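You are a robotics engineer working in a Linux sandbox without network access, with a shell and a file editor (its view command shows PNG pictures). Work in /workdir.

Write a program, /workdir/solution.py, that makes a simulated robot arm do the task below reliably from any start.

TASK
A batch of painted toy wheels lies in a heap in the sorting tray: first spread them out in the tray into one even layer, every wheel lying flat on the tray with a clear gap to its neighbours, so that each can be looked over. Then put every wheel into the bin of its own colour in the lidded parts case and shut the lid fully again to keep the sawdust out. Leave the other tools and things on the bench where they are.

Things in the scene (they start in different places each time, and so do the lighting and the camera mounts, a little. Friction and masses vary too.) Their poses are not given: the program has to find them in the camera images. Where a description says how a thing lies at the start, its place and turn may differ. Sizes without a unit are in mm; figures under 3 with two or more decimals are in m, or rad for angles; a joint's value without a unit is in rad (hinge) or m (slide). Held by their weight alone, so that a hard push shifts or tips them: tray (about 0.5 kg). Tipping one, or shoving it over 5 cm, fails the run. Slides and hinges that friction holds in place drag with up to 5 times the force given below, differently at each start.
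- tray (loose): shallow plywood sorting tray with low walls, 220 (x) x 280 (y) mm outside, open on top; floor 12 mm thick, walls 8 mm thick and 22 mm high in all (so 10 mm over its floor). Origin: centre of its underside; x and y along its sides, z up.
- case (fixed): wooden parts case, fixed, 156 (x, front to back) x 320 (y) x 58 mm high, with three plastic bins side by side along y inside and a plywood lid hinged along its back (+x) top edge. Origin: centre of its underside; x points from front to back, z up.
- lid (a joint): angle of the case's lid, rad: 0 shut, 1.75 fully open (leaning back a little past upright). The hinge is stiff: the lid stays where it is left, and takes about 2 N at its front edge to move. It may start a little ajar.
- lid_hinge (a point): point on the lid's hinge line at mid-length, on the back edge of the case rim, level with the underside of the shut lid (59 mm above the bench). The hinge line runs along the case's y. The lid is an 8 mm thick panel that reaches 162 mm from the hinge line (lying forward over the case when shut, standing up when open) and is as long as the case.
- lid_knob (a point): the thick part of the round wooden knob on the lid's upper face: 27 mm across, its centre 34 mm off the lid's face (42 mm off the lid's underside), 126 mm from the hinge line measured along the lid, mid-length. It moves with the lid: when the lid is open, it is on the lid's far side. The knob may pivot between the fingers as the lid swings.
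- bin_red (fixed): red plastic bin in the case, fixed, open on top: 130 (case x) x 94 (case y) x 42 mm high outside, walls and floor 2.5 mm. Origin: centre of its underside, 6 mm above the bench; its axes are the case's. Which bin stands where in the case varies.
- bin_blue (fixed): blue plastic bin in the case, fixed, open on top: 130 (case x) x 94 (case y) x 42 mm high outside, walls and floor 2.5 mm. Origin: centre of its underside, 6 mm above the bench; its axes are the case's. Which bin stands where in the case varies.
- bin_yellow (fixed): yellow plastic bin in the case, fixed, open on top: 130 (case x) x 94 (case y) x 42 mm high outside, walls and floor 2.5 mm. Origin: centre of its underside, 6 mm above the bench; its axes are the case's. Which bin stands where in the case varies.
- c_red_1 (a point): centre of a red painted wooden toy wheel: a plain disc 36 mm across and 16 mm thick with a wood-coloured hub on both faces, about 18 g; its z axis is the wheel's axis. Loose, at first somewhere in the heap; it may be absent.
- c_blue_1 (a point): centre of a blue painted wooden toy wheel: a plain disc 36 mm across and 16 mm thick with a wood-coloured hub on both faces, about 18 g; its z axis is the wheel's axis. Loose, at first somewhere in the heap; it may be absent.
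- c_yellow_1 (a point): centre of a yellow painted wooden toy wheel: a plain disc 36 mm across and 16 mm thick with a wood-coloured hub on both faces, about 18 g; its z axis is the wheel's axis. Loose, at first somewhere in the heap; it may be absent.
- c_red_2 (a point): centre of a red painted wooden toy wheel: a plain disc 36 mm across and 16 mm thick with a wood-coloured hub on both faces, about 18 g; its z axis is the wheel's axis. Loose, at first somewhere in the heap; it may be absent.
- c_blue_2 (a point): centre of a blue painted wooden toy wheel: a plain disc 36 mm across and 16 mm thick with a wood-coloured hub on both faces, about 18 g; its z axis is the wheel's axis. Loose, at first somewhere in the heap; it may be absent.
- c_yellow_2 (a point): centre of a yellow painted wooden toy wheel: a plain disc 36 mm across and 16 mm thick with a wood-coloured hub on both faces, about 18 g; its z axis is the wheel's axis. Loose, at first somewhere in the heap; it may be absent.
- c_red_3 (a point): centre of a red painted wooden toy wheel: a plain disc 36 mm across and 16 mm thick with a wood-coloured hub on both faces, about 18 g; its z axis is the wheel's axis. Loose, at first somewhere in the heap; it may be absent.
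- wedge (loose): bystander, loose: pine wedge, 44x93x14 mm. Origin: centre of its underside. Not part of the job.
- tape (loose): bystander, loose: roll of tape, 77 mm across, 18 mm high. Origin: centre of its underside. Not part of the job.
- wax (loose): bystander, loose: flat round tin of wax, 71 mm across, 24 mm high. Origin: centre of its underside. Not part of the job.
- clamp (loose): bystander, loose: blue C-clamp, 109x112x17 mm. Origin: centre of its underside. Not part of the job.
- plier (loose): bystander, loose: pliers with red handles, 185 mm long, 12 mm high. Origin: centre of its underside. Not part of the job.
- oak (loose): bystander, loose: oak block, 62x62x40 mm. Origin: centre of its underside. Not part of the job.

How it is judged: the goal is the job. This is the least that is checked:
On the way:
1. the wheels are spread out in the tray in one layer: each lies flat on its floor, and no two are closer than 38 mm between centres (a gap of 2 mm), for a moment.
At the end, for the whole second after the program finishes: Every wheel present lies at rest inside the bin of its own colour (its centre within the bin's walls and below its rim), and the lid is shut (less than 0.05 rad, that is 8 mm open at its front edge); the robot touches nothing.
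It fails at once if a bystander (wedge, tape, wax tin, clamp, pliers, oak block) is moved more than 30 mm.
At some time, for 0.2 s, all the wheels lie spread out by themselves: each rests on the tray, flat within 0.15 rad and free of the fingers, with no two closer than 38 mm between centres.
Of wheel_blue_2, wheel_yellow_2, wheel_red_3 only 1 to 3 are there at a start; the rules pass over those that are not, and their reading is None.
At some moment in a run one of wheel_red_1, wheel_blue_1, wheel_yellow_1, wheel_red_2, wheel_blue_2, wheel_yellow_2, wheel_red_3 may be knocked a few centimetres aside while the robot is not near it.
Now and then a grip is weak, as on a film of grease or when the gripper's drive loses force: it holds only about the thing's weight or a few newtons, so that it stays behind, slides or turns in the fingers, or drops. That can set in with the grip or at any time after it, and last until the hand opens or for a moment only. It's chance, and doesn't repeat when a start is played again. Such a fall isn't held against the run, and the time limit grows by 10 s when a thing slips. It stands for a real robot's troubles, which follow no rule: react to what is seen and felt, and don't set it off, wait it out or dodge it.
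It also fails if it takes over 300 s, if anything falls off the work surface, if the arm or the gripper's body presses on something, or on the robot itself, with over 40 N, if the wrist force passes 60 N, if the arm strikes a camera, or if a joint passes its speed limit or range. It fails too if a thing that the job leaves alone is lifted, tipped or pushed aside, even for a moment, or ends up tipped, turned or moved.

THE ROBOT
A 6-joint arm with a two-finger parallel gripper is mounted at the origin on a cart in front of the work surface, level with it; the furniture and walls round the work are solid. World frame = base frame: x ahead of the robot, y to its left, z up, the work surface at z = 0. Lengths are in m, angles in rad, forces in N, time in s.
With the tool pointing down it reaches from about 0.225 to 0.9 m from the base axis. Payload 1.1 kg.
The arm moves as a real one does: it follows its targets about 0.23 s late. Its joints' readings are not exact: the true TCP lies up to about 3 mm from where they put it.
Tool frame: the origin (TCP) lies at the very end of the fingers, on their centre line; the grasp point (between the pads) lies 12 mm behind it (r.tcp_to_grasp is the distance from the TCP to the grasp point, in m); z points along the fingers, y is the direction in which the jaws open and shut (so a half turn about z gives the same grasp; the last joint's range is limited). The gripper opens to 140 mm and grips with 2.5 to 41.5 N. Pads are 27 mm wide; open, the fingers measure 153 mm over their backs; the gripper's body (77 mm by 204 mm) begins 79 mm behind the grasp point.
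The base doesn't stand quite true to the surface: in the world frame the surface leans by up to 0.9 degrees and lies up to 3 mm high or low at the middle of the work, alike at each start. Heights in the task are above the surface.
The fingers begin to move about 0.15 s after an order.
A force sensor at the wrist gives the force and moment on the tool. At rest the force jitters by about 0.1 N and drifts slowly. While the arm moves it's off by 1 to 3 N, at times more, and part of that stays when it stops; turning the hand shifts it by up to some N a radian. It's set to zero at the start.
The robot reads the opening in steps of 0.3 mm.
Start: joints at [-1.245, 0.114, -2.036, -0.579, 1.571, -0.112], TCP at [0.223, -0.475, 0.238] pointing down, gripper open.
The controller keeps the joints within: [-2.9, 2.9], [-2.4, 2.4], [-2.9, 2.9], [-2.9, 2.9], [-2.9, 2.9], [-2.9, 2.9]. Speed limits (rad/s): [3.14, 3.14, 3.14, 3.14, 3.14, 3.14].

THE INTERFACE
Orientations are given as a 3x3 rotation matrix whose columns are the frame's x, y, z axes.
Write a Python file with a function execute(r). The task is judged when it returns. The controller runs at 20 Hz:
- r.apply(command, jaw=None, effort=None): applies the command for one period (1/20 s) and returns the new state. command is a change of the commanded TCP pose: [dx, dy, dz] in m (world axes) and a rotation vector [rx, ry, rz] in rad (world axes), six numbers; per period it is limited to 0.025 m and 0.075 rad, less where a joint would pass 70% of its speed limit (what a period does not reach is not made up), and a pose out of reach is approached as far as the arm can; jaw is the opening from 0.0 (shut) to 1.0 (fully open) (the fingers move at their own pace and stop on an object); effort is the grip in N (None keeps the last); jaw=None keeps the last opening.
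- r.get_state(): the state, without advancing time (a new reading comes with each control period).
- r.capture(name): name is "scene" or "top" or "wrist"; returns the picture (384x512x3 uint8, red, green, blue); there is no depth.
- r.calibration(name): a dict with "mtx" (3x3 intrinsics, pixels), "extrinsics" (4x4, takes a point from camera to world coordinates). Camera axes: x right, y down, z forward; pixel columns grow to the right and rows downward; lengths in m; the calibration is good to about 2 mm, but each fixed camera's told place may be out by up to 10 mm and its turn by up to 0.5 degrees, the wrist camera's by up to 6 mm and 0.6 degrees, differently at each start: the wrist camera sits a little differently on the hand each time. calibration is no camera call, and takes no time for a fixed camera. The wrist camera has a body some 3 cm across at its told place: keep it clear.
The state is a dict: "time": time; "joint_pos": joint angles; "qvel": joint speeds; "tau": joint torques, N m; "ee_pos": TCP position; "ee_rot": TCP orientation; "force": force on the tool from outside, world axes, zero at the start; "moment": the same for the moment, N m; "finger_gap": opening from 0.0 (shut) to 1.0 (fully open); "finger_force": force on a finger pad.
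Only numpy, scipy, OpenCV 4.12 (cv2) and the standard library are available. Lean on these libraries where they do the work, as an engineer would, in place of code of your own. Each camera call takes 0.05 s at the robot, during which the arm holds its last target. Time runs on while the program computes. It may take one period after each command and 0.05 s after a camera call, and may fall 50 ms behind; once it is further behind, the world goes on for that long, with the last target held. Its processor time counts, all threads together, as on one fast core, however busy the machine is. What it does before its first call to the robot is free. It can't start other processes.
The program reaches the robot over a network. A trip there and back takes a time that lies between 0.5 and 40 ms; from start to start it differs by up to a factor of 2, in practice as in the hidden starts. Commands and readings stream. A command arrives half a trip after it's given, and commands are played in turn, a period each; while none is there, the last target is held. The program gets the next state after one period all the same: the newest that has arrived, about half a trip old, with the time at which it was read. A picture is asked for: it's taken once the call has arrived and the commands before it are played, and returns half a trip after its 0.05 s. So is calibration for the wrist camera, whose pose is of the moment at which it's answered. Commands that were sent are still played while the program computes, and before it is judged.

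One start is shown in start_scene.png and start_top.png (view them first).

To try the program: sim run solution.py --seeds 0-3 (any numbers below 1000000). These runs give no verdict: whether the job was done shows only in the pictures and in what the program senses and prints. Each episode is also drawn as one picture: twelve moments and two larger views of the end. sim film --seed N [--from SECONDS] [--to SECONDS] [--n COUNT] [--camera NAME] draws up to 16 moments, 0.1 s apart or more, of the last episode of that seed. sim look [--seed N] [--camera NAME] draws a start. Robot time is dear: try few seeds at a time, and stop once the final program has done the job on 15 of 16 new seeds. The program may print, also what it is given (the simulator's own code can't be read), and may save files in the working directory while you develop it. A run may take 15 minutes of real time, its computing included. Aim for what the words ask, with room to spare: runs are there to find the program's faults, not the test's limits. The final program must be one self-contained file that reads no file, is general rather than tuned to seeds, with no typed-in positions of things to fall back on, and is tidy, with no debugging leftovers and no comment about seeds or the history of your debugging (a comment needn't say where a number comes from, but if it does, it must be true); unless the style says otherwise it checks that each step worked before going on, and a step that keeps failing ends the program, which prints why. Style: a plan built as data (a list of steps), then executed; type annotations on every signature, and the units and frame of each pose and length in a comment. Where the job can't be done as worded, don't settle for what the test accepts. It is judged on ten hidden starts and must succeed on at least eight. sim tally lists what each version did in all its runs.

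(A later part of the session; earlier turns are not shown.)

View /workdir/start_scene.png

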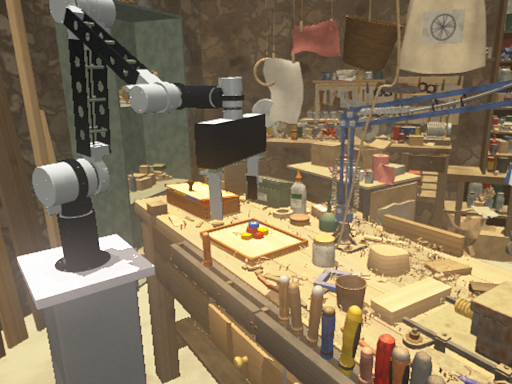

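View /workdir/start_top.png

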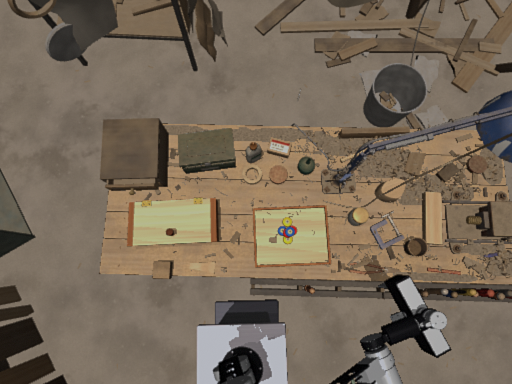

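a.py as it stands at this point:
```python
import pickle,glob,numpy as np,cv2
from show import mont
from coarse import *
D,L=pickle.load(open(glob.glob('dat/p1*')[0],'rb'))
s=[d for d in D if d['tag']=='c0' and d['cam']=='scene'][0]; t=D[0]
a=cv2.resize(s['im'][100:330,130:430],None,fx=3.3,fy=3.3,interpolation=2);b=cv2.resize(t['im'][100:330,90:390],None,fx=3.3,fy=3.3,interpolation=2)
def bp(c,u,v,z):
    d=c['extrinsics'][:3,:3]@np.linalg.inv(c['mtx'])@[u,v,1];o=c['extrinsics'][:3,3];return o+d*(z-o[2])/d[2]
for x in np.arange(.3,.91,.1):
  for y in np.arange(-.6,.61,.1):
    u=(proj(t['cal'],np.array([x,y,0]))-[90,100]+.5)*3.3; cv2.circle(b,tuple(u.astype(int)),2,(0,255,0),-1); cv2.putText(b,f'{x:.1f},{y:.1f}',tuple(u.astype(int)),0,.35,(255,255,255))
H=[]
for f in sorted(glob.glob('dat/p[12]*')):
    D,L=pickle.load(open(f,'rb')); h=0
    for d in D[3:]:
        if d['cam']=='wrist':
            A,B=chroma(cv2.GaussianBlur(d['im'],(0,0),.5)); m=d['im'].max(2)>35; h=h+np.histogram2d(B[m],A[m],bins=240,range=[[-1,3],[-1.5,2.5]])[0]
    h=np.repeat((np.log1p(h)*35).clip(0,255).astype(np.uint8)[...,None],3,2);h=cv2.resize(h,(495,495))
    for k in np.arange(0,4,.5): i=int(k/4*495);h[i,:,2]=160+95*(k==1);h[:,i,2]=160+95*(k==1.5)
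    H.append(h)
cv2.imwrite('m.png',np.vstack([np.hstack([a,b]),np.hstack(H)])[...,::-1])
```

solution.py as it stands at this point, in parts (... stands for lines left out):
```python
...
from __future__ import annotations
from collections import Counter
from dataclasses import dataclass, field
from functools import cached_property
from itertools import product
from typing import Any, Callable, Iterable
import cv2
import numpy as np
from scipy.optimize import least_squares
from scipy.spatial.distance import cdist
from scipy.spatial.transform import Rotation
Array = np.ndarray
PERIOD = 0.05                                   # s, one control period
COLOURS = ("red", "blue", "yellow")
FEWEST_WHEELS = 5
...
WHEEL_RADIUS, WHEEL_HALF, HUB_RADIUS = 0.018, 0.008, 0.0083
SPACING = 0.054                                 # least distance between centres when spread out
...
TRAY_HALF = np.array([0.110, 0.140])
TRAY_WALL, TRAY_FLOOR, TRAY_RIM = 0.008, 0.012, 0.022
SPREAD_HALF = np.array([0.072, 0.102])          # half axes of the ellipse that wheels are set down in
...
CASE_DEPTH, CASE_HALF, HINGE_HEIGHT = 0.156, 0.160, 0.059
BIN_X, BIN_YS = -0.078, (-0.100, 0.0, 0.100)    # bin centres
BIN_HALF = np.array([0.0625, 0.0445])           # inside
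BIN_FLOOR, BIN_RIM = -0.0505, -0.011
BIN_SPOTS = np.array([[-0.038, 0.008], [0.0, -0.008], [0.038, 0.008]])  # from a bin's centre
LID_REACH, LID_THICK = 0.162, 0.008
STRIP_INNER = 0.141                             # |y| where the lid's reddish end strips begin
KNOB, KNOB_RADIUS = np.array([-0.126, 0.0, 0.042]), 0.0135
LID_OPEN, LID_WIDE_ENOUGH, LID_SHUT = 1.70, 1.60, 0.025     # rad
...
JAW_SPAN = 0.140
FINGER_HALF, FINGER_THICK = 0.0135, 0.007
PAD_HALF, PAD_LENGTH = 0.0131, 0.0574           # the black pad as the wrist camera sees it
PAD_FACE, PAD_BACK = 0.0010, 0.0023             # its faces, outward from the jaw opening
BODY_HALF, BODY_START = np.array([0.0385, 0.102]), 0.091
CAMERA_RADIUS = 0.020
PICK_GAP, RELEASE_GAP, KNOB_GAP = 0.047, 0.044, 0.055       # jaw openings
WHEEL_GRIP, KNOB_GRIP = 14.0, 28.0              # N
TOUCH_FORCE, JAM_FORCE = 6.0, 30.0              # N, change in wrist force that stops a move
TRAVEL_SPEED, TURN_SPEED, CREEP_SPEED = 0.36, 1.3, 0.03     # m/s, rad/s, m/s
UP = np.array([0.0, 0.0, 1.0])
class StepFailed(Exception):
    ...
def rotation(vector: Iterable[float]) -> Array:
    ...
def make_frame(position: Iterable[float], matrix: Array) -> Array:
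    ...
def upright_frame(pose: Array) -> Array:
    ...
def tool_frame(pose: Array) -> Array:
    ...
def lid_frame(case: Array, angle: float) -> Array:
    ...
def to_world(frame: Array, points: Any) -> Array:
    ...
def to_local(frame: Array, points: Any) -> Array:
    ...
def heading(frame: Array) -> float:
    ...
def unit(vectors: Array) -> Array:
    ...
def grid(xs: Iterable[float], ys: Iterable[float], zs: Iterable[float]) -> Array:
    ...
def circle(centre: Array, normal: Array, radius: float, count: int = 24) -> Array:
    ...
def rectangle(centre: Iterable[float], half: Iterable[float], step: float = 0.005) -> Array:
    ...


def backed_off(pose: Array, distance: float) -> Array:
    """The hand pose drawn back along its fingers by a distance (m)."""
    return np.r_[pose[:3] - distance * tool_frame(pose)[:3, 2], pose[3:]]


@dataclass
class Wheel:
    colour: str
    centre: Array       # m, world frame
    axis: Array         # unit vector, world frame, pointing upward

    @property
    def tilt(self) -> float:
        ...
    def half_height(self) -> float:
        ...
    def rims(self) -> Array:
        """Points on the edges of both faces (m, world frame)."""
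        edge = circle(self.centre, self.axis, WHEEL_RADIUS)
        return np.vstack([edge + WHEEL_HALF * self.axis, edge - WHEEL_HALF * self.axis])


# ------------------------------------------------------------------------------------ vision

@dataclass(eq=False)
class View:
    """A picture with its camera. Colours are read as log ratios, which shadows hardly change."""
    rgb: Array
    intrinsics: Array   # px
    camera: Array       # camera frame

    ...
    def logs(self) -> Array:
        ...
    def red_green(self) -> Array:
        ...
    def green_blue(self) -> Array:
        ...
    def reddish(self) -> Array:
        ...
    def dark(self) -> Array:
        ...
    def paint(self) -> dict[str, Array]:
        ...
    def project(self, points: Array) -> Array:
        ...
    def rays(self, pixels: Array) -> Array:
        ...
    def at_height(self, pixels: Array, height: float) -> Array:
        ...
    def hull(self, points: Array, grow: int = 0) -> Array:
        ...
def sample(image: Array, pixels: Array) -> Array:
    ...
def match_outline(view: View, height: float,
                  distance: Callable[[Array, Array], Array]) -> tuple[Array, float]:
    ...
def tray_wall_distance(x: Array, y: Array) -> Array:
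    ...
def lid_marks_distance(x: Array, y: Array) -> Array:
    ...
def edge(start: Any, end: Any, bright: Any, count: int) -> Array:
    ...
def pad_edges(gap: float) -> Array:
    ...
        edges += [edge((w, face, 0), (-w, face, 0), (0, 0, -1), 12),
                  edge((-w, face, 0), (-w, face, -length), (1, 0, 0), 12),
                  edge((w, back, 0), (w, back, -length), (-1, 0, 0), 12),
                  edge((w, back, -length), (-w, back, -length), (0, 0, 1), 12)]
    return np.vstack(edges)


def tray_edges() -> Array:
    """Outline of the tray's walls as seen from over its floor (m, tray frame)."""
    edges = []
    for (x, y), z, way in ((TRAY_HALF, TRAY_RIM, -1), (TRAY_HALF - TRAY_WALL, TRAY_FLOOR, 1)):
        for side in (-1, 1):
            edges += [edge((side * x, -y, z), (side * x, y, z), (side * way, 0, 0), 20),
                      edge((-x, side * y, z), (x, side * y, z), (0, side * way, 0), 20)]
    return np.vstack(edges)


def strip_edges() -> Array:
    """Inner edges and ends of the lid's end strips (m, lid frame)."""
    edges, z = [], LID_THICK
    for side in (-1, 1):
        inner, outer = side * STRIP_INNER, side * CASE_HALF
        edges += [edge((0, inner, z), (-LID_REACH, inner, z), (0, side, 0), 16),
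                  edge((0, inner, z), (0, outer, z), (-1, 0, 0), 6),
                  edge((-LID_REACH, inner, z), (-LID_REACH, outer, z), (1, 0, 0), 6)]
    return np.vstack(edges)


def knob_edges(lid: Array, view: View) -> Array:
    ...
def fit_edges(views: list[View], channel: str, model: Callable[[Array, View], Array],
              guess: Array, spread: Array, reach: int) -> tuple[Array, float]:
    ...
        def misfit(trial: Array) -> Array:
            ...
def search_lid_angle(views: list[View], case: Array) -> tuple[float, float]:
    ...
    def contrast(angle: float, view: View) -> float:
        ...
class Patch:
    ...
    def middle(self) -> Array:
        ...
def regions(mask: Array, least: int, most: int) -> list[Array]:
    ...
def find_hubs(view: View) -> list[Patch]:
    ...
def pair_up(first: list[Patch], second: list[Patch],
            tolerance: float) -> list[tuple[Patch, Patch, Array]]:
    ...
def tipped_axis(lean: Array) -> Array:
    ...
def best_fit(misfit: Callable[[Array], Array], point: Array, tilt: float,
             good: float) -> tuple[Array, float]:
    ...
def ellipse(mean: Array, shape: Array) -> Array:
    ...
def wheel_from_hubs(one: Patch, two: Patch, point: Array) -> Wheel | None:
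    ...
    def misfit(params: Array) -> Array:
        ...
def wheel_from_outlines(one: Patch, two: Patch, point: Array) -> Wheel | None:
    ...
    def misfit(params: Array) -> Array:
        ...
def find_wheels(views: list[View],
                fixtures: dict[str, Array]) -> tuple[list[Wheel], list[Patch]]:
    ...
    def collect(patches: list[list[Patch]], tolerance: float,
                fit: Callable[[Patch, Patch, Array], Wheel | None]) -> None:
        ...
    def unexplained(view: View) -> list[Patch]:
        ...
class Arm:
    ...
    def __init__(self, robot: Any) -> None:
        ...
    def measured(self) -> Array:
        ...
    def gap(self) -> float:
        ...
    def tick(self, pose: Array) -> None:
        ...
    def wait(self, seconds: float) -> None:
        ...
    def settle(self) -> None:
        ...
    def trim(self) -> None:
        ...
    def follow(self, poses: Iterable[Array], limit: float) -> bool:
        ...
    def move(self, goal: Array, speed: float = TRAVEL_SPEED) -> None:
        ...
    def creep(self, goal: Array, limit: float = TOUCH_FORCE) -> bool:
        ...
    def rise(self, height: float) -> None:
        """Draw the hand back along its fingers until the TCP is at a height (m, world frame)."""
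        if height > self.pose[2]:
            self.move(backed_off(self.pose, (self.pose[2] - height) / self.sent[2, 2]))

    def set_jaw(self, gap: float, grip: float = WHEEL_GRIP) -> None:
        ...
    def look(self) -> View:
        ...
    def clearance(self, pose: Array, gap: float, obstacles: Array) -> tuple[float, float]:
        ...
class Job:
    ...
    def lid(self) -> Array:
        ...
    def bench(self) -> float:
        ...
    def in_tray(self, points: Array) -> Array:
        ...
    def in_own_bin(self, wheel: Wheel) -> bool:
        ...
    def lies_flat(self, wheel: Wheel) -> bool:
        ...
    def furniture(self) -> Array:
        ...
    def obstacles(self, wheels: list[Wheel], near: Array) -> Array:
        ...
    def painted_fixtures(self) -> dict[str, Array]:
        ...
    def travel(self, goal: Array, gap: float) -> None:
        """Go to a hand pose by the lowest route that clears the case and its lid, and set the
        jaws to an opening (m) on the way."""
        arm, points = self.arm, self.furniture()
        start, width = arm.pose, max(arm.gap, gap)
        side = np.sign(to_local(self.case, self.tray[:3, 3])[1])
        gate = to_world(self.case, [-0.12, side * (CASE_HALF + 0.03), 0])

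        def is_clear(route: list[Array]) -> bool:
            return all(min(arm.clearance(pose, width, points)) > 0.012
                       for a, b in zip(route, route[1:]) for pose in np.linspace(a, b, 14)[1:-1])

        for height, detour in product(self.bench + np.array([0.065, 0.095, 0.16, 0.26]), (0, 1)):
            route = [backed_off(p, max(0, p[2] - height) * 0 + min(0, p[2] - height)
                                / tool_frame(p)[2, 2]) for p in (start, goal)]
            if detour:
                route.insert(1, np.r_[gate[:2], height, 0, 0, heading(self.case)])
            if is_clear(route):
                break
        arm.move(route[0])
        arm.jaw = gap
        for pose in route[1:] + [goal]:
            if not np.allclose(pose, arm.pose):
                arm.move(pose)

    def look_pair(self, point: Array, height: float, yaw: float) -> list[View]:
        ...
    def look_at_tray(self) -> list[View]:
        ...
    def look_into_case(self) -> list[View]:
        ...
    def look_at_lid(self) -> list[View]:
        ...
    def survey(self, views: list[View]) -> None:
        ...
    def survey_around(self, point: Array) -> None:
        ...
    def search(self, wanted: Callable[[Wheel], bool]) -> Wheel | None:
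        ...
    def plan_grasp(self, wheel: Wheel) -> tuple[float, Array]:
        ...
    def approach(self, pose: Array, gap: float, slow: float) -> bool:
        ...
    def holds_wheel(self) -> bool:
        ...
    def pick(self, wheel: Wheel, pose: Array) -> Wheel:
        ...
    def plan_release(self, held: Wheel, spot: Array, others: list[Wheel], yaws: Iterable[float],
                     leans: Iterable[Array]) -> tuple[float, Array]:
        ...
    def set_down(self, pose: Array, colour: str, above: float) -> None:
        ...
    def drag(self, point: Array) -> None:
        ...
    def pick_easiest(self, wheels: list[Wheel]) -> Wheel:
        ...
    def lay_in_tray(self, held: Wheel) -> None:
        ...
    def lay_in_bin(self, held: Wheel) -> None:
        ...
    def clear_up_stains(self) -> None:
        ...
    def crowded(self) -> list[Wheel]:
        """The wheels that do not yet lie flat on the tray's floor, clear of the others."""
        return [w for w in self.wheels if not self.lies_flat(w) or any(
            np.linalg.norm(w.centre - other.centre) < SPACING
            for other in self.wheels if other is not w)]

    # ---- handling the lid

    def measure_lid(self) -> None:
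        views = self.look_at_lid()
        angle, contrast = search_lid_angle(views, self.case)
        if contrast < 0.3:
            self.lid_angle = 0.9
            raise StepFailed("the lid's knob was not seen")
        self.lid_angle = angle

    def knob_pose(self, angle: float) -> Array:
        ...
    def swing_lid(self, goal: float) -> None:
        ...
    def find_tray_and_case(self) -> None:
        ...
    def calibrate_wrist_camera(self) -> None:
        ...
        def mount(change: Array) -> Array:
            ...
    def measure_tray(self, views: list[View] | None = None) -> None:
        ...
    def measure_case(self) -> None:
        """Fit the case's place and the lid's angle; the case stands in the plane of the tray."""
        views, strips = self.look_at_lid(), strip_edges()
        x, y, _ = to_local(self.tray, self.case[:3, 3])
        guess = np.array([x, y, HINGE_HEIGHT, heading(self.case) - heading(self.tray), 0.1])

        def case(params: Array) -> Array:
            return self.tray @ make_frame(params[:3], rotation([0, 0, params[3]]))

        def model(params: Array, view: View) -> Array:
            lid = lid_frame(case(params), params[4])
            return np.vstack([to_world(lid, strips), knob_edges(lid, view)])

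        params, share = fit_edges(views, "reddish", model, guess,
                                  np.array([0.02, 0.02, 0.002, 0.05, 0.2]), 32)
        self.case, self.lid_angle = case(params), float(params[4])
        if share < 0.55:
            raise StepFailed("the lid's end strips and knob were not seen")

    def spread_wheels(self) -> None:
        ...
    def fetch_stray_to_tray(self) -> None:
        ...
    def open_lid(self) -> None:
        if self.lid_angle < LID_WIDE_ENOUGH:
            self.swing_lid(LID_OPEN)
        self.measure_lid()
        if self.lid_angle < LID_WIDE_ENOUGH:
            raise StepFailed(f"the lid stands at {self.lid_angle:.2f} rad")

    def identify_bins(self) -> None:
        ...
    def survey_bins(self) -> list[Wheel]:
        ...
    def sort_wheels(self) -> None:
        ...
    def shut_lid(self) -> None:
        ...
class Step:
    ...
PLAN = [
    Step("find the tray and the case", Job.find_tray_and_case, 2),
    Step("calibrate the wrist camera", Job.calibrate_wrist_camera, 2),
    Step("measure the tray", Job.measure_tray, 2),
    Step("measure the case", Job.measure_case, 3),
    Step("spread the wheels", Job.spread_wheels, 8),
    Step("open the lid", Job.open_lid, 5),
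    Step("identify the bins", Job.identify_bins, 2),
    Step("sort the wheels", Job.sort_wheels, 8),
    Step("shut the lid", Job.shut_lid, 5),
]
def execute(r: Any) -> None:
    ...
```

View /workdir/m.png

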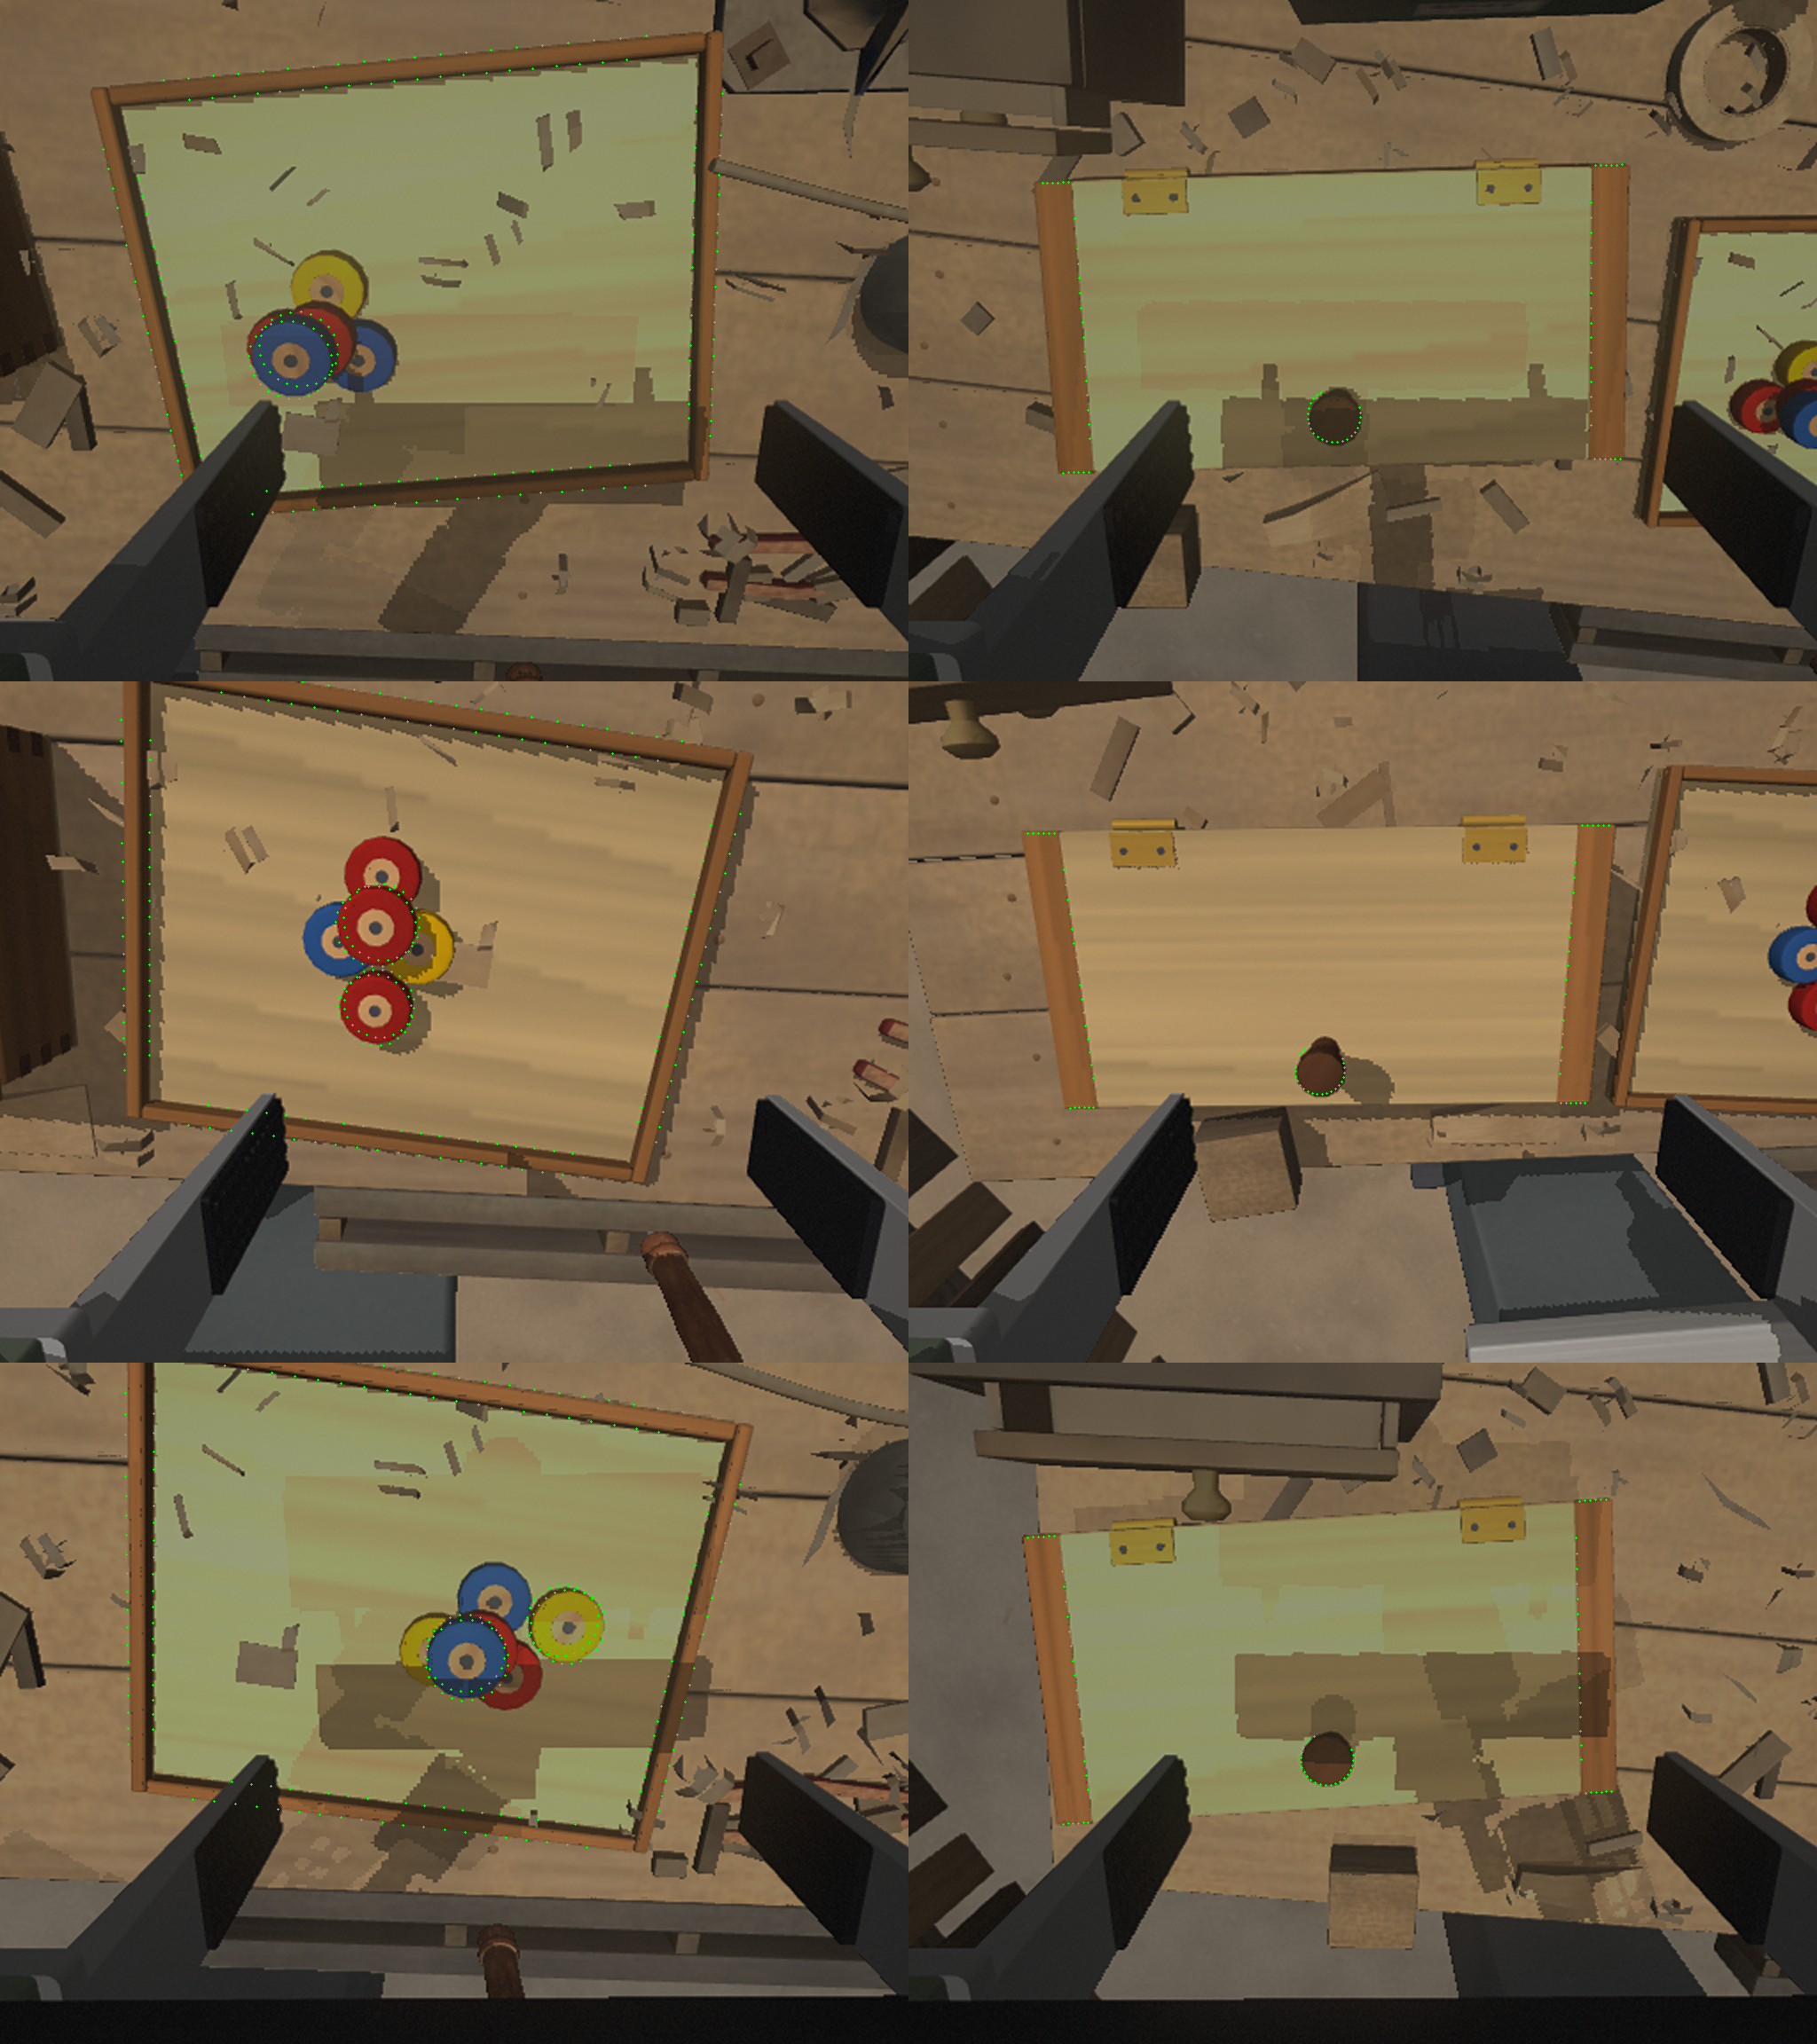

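```bash
cd /workdir; cat > a.py <<'E'
exec(open('off.py').read().split("for f in sorted")[0])
S.best_fit=ob
for f in sorted(glob.glob('dat/p[12]*')):
    D,L=pickle.load(open(f,'rb')); print(f)
    class R:
        def get_state(s): return D[2]['s']
        def calibration(s,n): return D[0]['cal'] if n=='top' else D[2]['cal']
        def capture(s,n): return D[0]['im']
    j=Job(Arm(R()))
    vs=lambda *I:[View(D[i]['im'],j.arm.intrinsics,make_frame(D[i]['s']['ee_pos'],D[i]['s']['ee_rot'])@j.arm.mount) for i in I]
    j.look_at_tray=lambda:vs(4,5) if 'p2' in f else vs(3,4)
    j.find_tray_and_case();j.calibrate_wrist_camera();j.measure_tray()
    for v in j.look_at_tray():
        point, along, bright = v.project(to_world(j.tray,tray_edges())).transpose(1, 0, 2)
        n = unit((along - point)[:, ::-1] * [1, -1]); n *= np.sign(np.sum((bright - point) * n, axis=1, keepdims=True))
        of_=np.arange(-5,5.1,.25);p=sample(cv2.GaussianBlur(v.reddish,(0,0),.7),point[:,None]+of_[:,None]*n[:,None]);st=np.nan_to_num(p[:,6:]-p[:,:-6])
        e=np.where(st.max(1)>.15,of_[st.argmax(1)+3],np.nan).reshape(8,2,10);print(np.nanmedian(e,2).round(1).tolist())
    if 'p1' in f:
        for v in vs(3,4,5,6):
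            print([(h.colour,v.at_height(h.middle,.0265).round(4)[:2].tolist()) for h in find_hubs(v)])
    v=j.look_at_tray()[0];o.append(np.repeat((v.reddish*255).astype(np.uint8)[...,None],3,2))
mont(o,2,1.5)
E
python3 a.py
```

View /workdir/m.png

```text
dat/p1_1799223688.pk
  fit dark [ 0.0037 -0.0034  0.0005 -0.0112 -0.0001  0.001 ] 1.0 0.03
  fit reddish [ 0.0002 -0.0042 -0.0008  0.0021 -0.0105  0.0076] 0.87 0.03
[[0.5, 0.4], [1.5, 0.2], [0.1, 0.1], [0.5, 0.5], [0.5, 0.8], [1.0, 1.0], [0.2, 0.2], [0.2, 0.2]]
[[0.9, 0.8], [1.5, 1.6], [0.5, 0.4], [0.4, 0.2], [0.5, 0.6], [0.2, 0.0], [0.2, 0.2], [0.8, 0.8]]
[('red', [0.4477, -0.148]), ('red', [0.4095, -0.149])]
[('red', [0.446, -0.1481]), ('red', [0.4096, -0.1486])]
[('red', [0.4407, -0.1272]), ('red', [0.45, -0.1527]), ('red', [0.4101, -0.1484])]
[('red', [0.4467, -0.1414]), ('red', [0.4092, -0.1483])]
dat/p2_1799223862.160.pk
  fit dark [ 0.0008 -0.0028  0.0007 -0.0012 -0.0051 -0.0021] 1.0 0.03
  fit reddish [-0.0077 -0.0073 -0.0014 -0.0074 -0.0118  0.0118] 0.55 0.04
[[0.2, 0.0], [0.5, 0.2], [1.0, 1.0], [0.4, 0.2], [1.2, 1.5], [4.2, 4.2], [1.1, 1.5], [4.2, 4.2]]
[[0.2, 0.0], [0.2, -0.2], [0.0, 0.0], [0.2, 0.2], [1.5, 1.6], [nan, 1.6], [1.0, 2.0], [3.2, 3.5]]
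dat/p2_1799223862.481.pk
  fit dark [ 0.0054 -0.001  -0.0033  0.0069 -0.0006 -0.0025] 1.0 0.03
  fit reddish [ 0.0144  0.0018 -0.0005 -0.0006 -0.0111  0.0105] 0.87 0.03
[[0.8, 0.2], [0.2, 0.5], [0.9, 1.0], [1.0, 1.0], [0.6, 1.0], [0.8, 0.8], [0.0, 0.0], [0.2, 0.2]]
[[0.8, 0.2], [0.8, 0.8], [0.0, 0.0], [0.1, 0.0], [0.5, 0.8], [0.8, 0.6], [1.1, 1.1], [0.8, 0.8]]
dat/p2_1799223863.137.pk
  fit dark [-0.0007 -0.0009 -0.0059 -0.0067  0.0005  0.0036] 0.99 0.03
  fit reddish [ 0.0138 -0.0043 -0.0014 -0.0019 -0.0095  0.0089] 0.67 0.03
[[0.5, 0.4], [0.5, 0.4], [1.0, 1.0], [1.1, 1.2], [0.9, 1.2], [4.1, 4.0], [0.4, 0.0], [0.4, 0.4]]
[[0.5, 0.2], [0.4, 0.2], [0.2, 0.0], [0.2, 0.2], [1.2, 1.1], [1.5, 1.6], [2.2, 1.2], [1.5, 1.1]]
/workdir/a.py:17: RuntimeWarning: All-NaN slice encountered
  e=np.where(st.max(1)>.15,of_[st.argmax(1)+3],np.nan).reshape(8,2,10);print(np.nanmedian(e,2).round(1).tolist())
```

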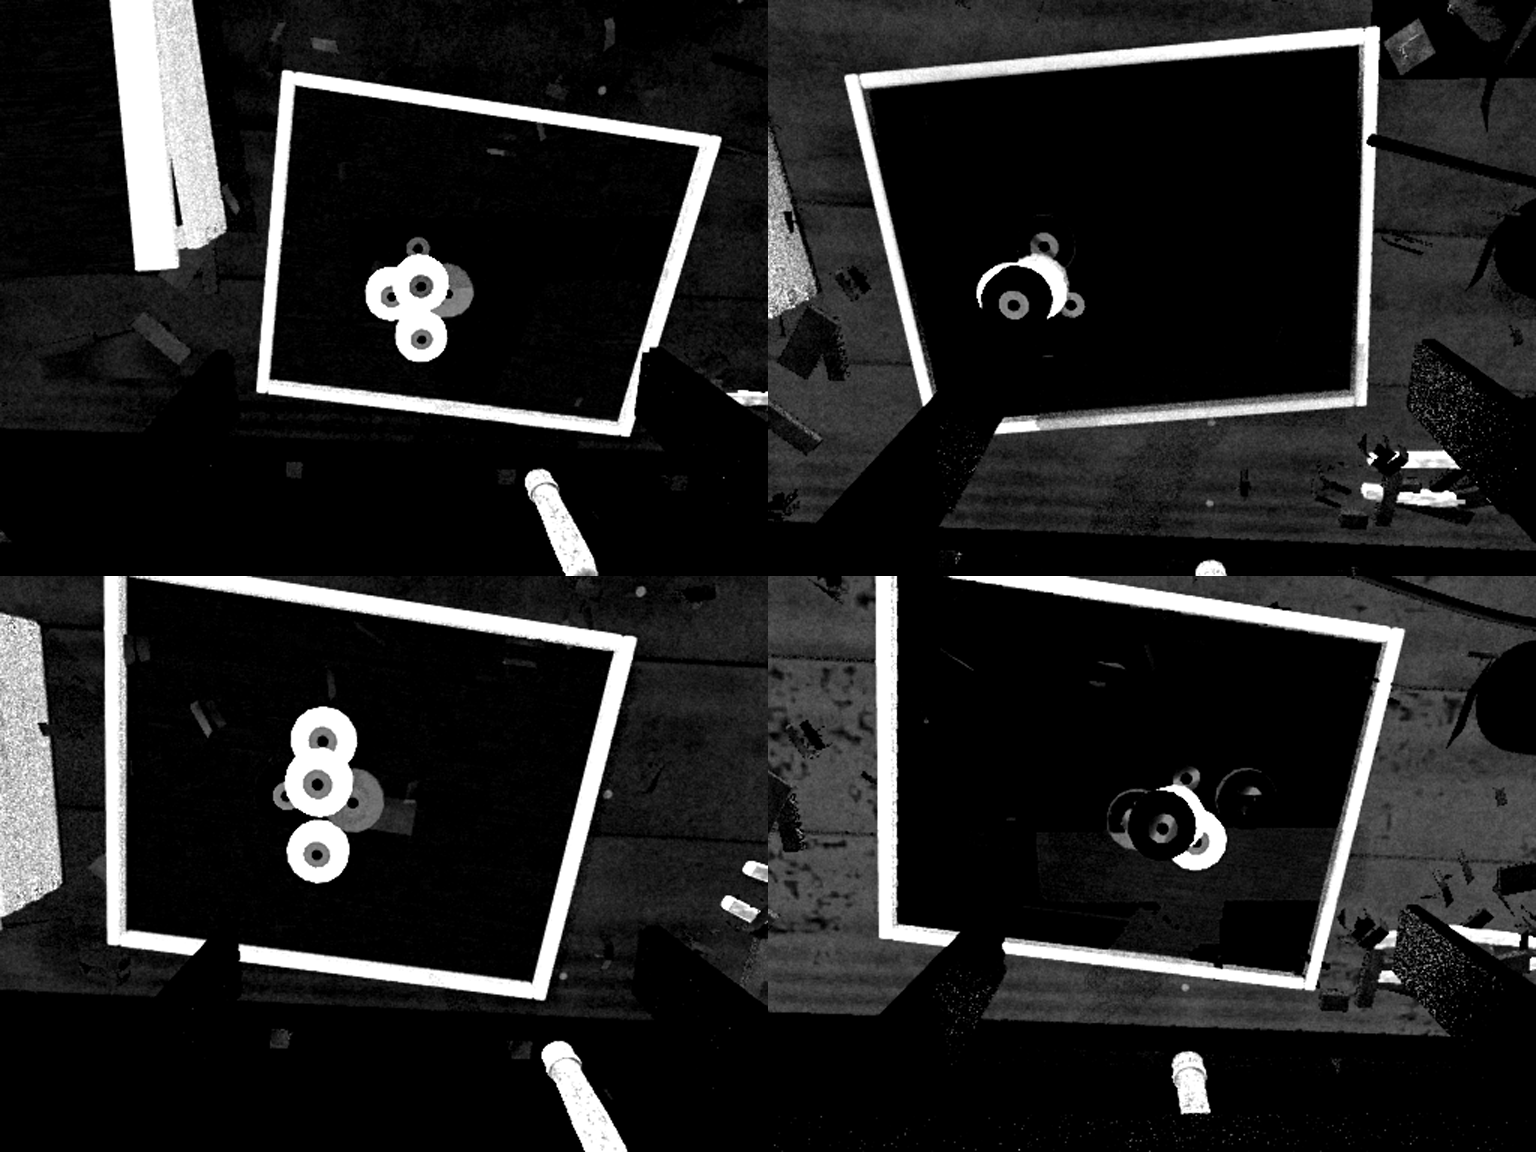

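```bash
cd /workdir; python3 - <<'E'
s=open('solution.py').read()
a=s.index('def tray_edges');b=s.index('def strip_edges')
s=s[:a]+'''def tray_edges() -> Array:
    """Outer top edges of the tray's walls, which are slightly rounded (m, tray frame)."""
    edges, (x, y), z = [], TRAY_HALF - 0.0004, TRAY_RIM
    for side in (-1, 1):
        edges += [edge((side * x, -y, z), (side * x, y, z), (-side, 0, 0), 30),
                  edge((-x, side * y, z), (x, side * y, z), (0, -side, 0), 30)]
    return np.vstack(edges)


'''+s[b:]
s=s.replace("[0.02, 0.02, 0.002, 0.05, 0.2]","[0.02, 0.02, 0.003, 0.05, 0.2]")
s=s.replace("""backed_off(p, max(0, p[2] - height) * 0 + min(0, p[2] - height)
                                / tool_frame(p)[2, 2]) for p in (start, goal)]""","""raised(start, height), raised(goal, height)]""")
s=s.replace('''@dataclass
class Wheel''','''def raised(pose: Array, height: float) -> Array:
    """The hand pose drawn back until the TCP is at least at a height (m, world frame)."""
    return backed_off(pose, min(0.0, pose[2] - height) / tool_frame(pose)[2, 2])


@dataclass
class Wheel''')
s=s.replace("self.move(backed_off(self.pose, (self.pose[2] - height) / self.sent[2, 2]))","self.move(raised(self.pose, height))")
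open('solution.py','w').write(s)
E
python3 off.py | grep -v bf
cat > dbg.py <<'E'

# ---- development logging
import pickle as _pk, time as _t
np.set_printoptions(precision=4,suppress=True,linewidth=200)
_LOG=[];_V=[];_J=[]
def _wrap(cls,name,after):
    f=getattr(cls,name)
    def g(self,*a,**k):
        r=f(self,*a,**k); after(self,a,r); return r
    setattr(cls,name,g)
def _T(j): return f"  [{j.arm.state['time']:.1f}]"
_wrap(Arm,'tick',lambda s,a,r:_LOG.append((s.state['time'],*s.pose,*s.state['ee_pos'],*s.state['force'],s.gap,s.state['finger_force'])))
_wrap(Arm,'look',lambda s,a,r:_V.append((s.state['time'],r.rgb,r.intrinsics,r.camera)))
_wrap(Arm,'follow',lambda s,a,r:r or print('  force stop',round(s.state['time'],1),s.pose))
_wrap(Job,'survey',lambda j,a,r:(_J.append((len(_V),j.tray,j.case,j.lid_angle,dict(j.bins),[(w.colour,w.centre,w.axis) for w in j.wheels])),print(_T(j),' '.join(f"{w.colour[0]}{np.round(to_local(j.tray if j.in_tray(w.centre) else j.case,w.centre)*1e3).astype(int).tolist()}{'' if w.tilt<.1 else round(w.tilt,2)}".replace(' ','') for w in j.wheels),'stains',len(j.stains))))
_wrap(Job,'measure_lid',lambda j,a,r:print(_T(j),'lid',round(j.lid_angle,3)))
_wrap(Job,'swing_lid',lambda j,a,r:print(_T(j),'swung',round(j.lid_angle,3)))
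_wrap(Job,'drag',lambda j,a,r:print(_T(j),'drag'))
_sl=search_lid_angle
def search_lid_angle(*a):
    r=_sl(*a);print('   search',np.round(r,3));return r
_fe=fit_edges
def fit_edges(*a):
    r=_fe(*a)
    if len(_V)<9 or r[1]<.7 or len(r[0])<6: print('   fit',a[1],r[0],round(r[1],2))
    return r
_ex=execute
def execute(r):
    try:_ex(r)
    finally:
        n=f'dat/r_{int(_t.time()*1000)%10**8}.pk';print('  saved',n);_pk.dump((np.array(_LOG),_V,_J),open(n,'wb'))
E
cat solution.py dbg.py > dev.py; sim run dev.py --seeds 0
```

```text
dat/p2_1799223862.160.pk
  fit dark [ 0.0008 -0.0028  0.0007 -0.0012 -0.0051 -0.0021] 1.0 0.03
  fit reddish [-0.0078 -0.0073 -0.001  -0.0062 -0.0139  0.012 ] 0.97 0.03
  fit reddish [0.1425 0.3586 0.0627 0.0217 0.1836] 0.71 0.06
(0.19, 0.6165247559547424)
0.1191246509552002 495
blue [-0.012   0.0594  0.0524] 0.02
dat/p2_1799223862.481.pk
  fit dark [ 0.0054 -0.001  -0.0033  0.0069 -0.0006 -0.0025] 1.0 0.03
  fit reddish [ 0.0145  0.0018 -0.0008 -0.0015 -0.0105  0.0127] 0.91 0.03
  fit reddish [0.0662 0.3447 0.0606 0.0556 0.0054] 0.88 0.07
(-0.005000000000000001, 1.2816720008850098)
0.12610077857971191 588
red [-0.032   0.0147  0.0195] 0.04
red [0.012  0.0163 0.0359] 0.04
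dat/p2_1799223863.137.pk
  fit dark [-0.0007 -0.0009 -0.0059 -0.0067  0.0005  0.0036] 0.99 0.03
  fit reddish [ 0.0137 -0.0043 -0.0017 -0.0076 -0.0103  0.01  ] 0.87 0.03
  fit reddish [0.0688 0.5454 0.0616 0.2485 0.2236] 0.48 0.06
the lid's end strips and knob were not seen
(0.19, 1.0494132041931152)
0.09164023399353027 528
yellow [ 0.0086 -0.0724  0.0209] 0.03
blue [-0.0075 -0.0252  0.0527] 0.02
seed 0: ran (181.6 s, 0.82 s of it while the program computed)
  peaks (forces smoothed over 0.04 s; joint_speed as a share of its limit): {'wrist_N': 30.56, 'joint_speed': 0.4}
  printed:
      0.0 s  find the tray and the case: done
       fit dark [ 0.0035 -0.0036  0.0005 -0.0117  0.0011 -0.0001] 1.0
      3.6 s  calibrate the wrist camera: done
       fit reddish [ 0.0003 -0.0044 -0.0013  0.0009 -0.0103  0.0087] 0.97
      5.2 s  measure the tray: done
       fit reddish [0.1235 0.3595 0.0609 0.2012 0.2041] 0.85
      8.7 s  measure the case: done
       fit reddish [-0.      0.     -0.0001  0.     -0.      0.    ] 0.97
      [12.1] r[-51,28,20] r[-8,37,36] stains 471
      [22.0] r[-23,53,20] r[-31,-98,21] b[12,41,21] r[-51,28,20] y[-16,15,20] stains 0
      [32.3] b[12,41,20] r[-31,-97,21] r[-23,53,20] y[-15,15,21]0.11 r[57,-65,21] stains 0
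      [43.8] r[-23,54,20] r[-31,-97,21] y[-70,-18,21] b[13,41,20] r[58,-65,21] stains 0
      [53.7] r[-31,-98,20] r[57,-65,21] y[-70,-17,21] stains 534
      [56.2] y[-69,-17,21] r[-33,53,21] b[11,55,20] r[58,-65,21] stains 145
      force stop 59.9 [ 0.4168 -0.275   0.0265  0.      0.      0.0599]
      [61.8] drag
     61.8 s  spread the wheels, try 1: some paint in the tray could not be made out as a wheel
      [64.4] y[-70,-18,20] r[-34,53,19] r[58,-65,21] r[-25,-75,20] b[11,55,20] stains 0
      [74.5] y[-70,-18,20] r[-25,-75,21] b[11,55,20] r[73,8,21] r[58,-65,21] stains 0
     74.5 s  spread the wheels: done
      [85.1] swung 1.7
       search [1.66  0.943]
      [87.9] lid 1.66
     87.9 s  open the lid: done
     90.8 s  identify the bins: done
      [94.1] y[-70,-18,20] r[-25,-75,20] r[58,-65,21] r[74,7,20] b[11,55,20] stains 0
      [105.4] b[10,55,20] r[-24,-75,20] r[73,7,19]0.12 r[58,-65,21] stains 0
      [117.1] r[-25,-75,20] r[58,-65,20] r[74,6,20] stains 0
      [130.0] r[74,6,19]0.17 r[57,-65,21] stains 0
      [142.6] r[58,-65,20] stains 0
      [155.7]  stains 0
      [159.0] b[-115,8,-42] r[-115,108,-41] y[-114,-92,-41] r[-78,92,-42] r[-38,109,-41] stains 0
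    159.0 s  sort the wheels: done
      [167.9] swung 0.51
       search [0.625 1.109]
      [170.3] lid 0.625
    170.3 s  shut the lid, try 1: the lid stands at 0.62 rad
      [177.6] swung -0.01
       search [-0.02   1.219]
      [180.2] lid -0.02
    180.2 s  shut the lid: done
      saved dat/r_24480366.pk
seed 0 drawn, picture: /workdir/pics/film_6_0.png
1 run
```

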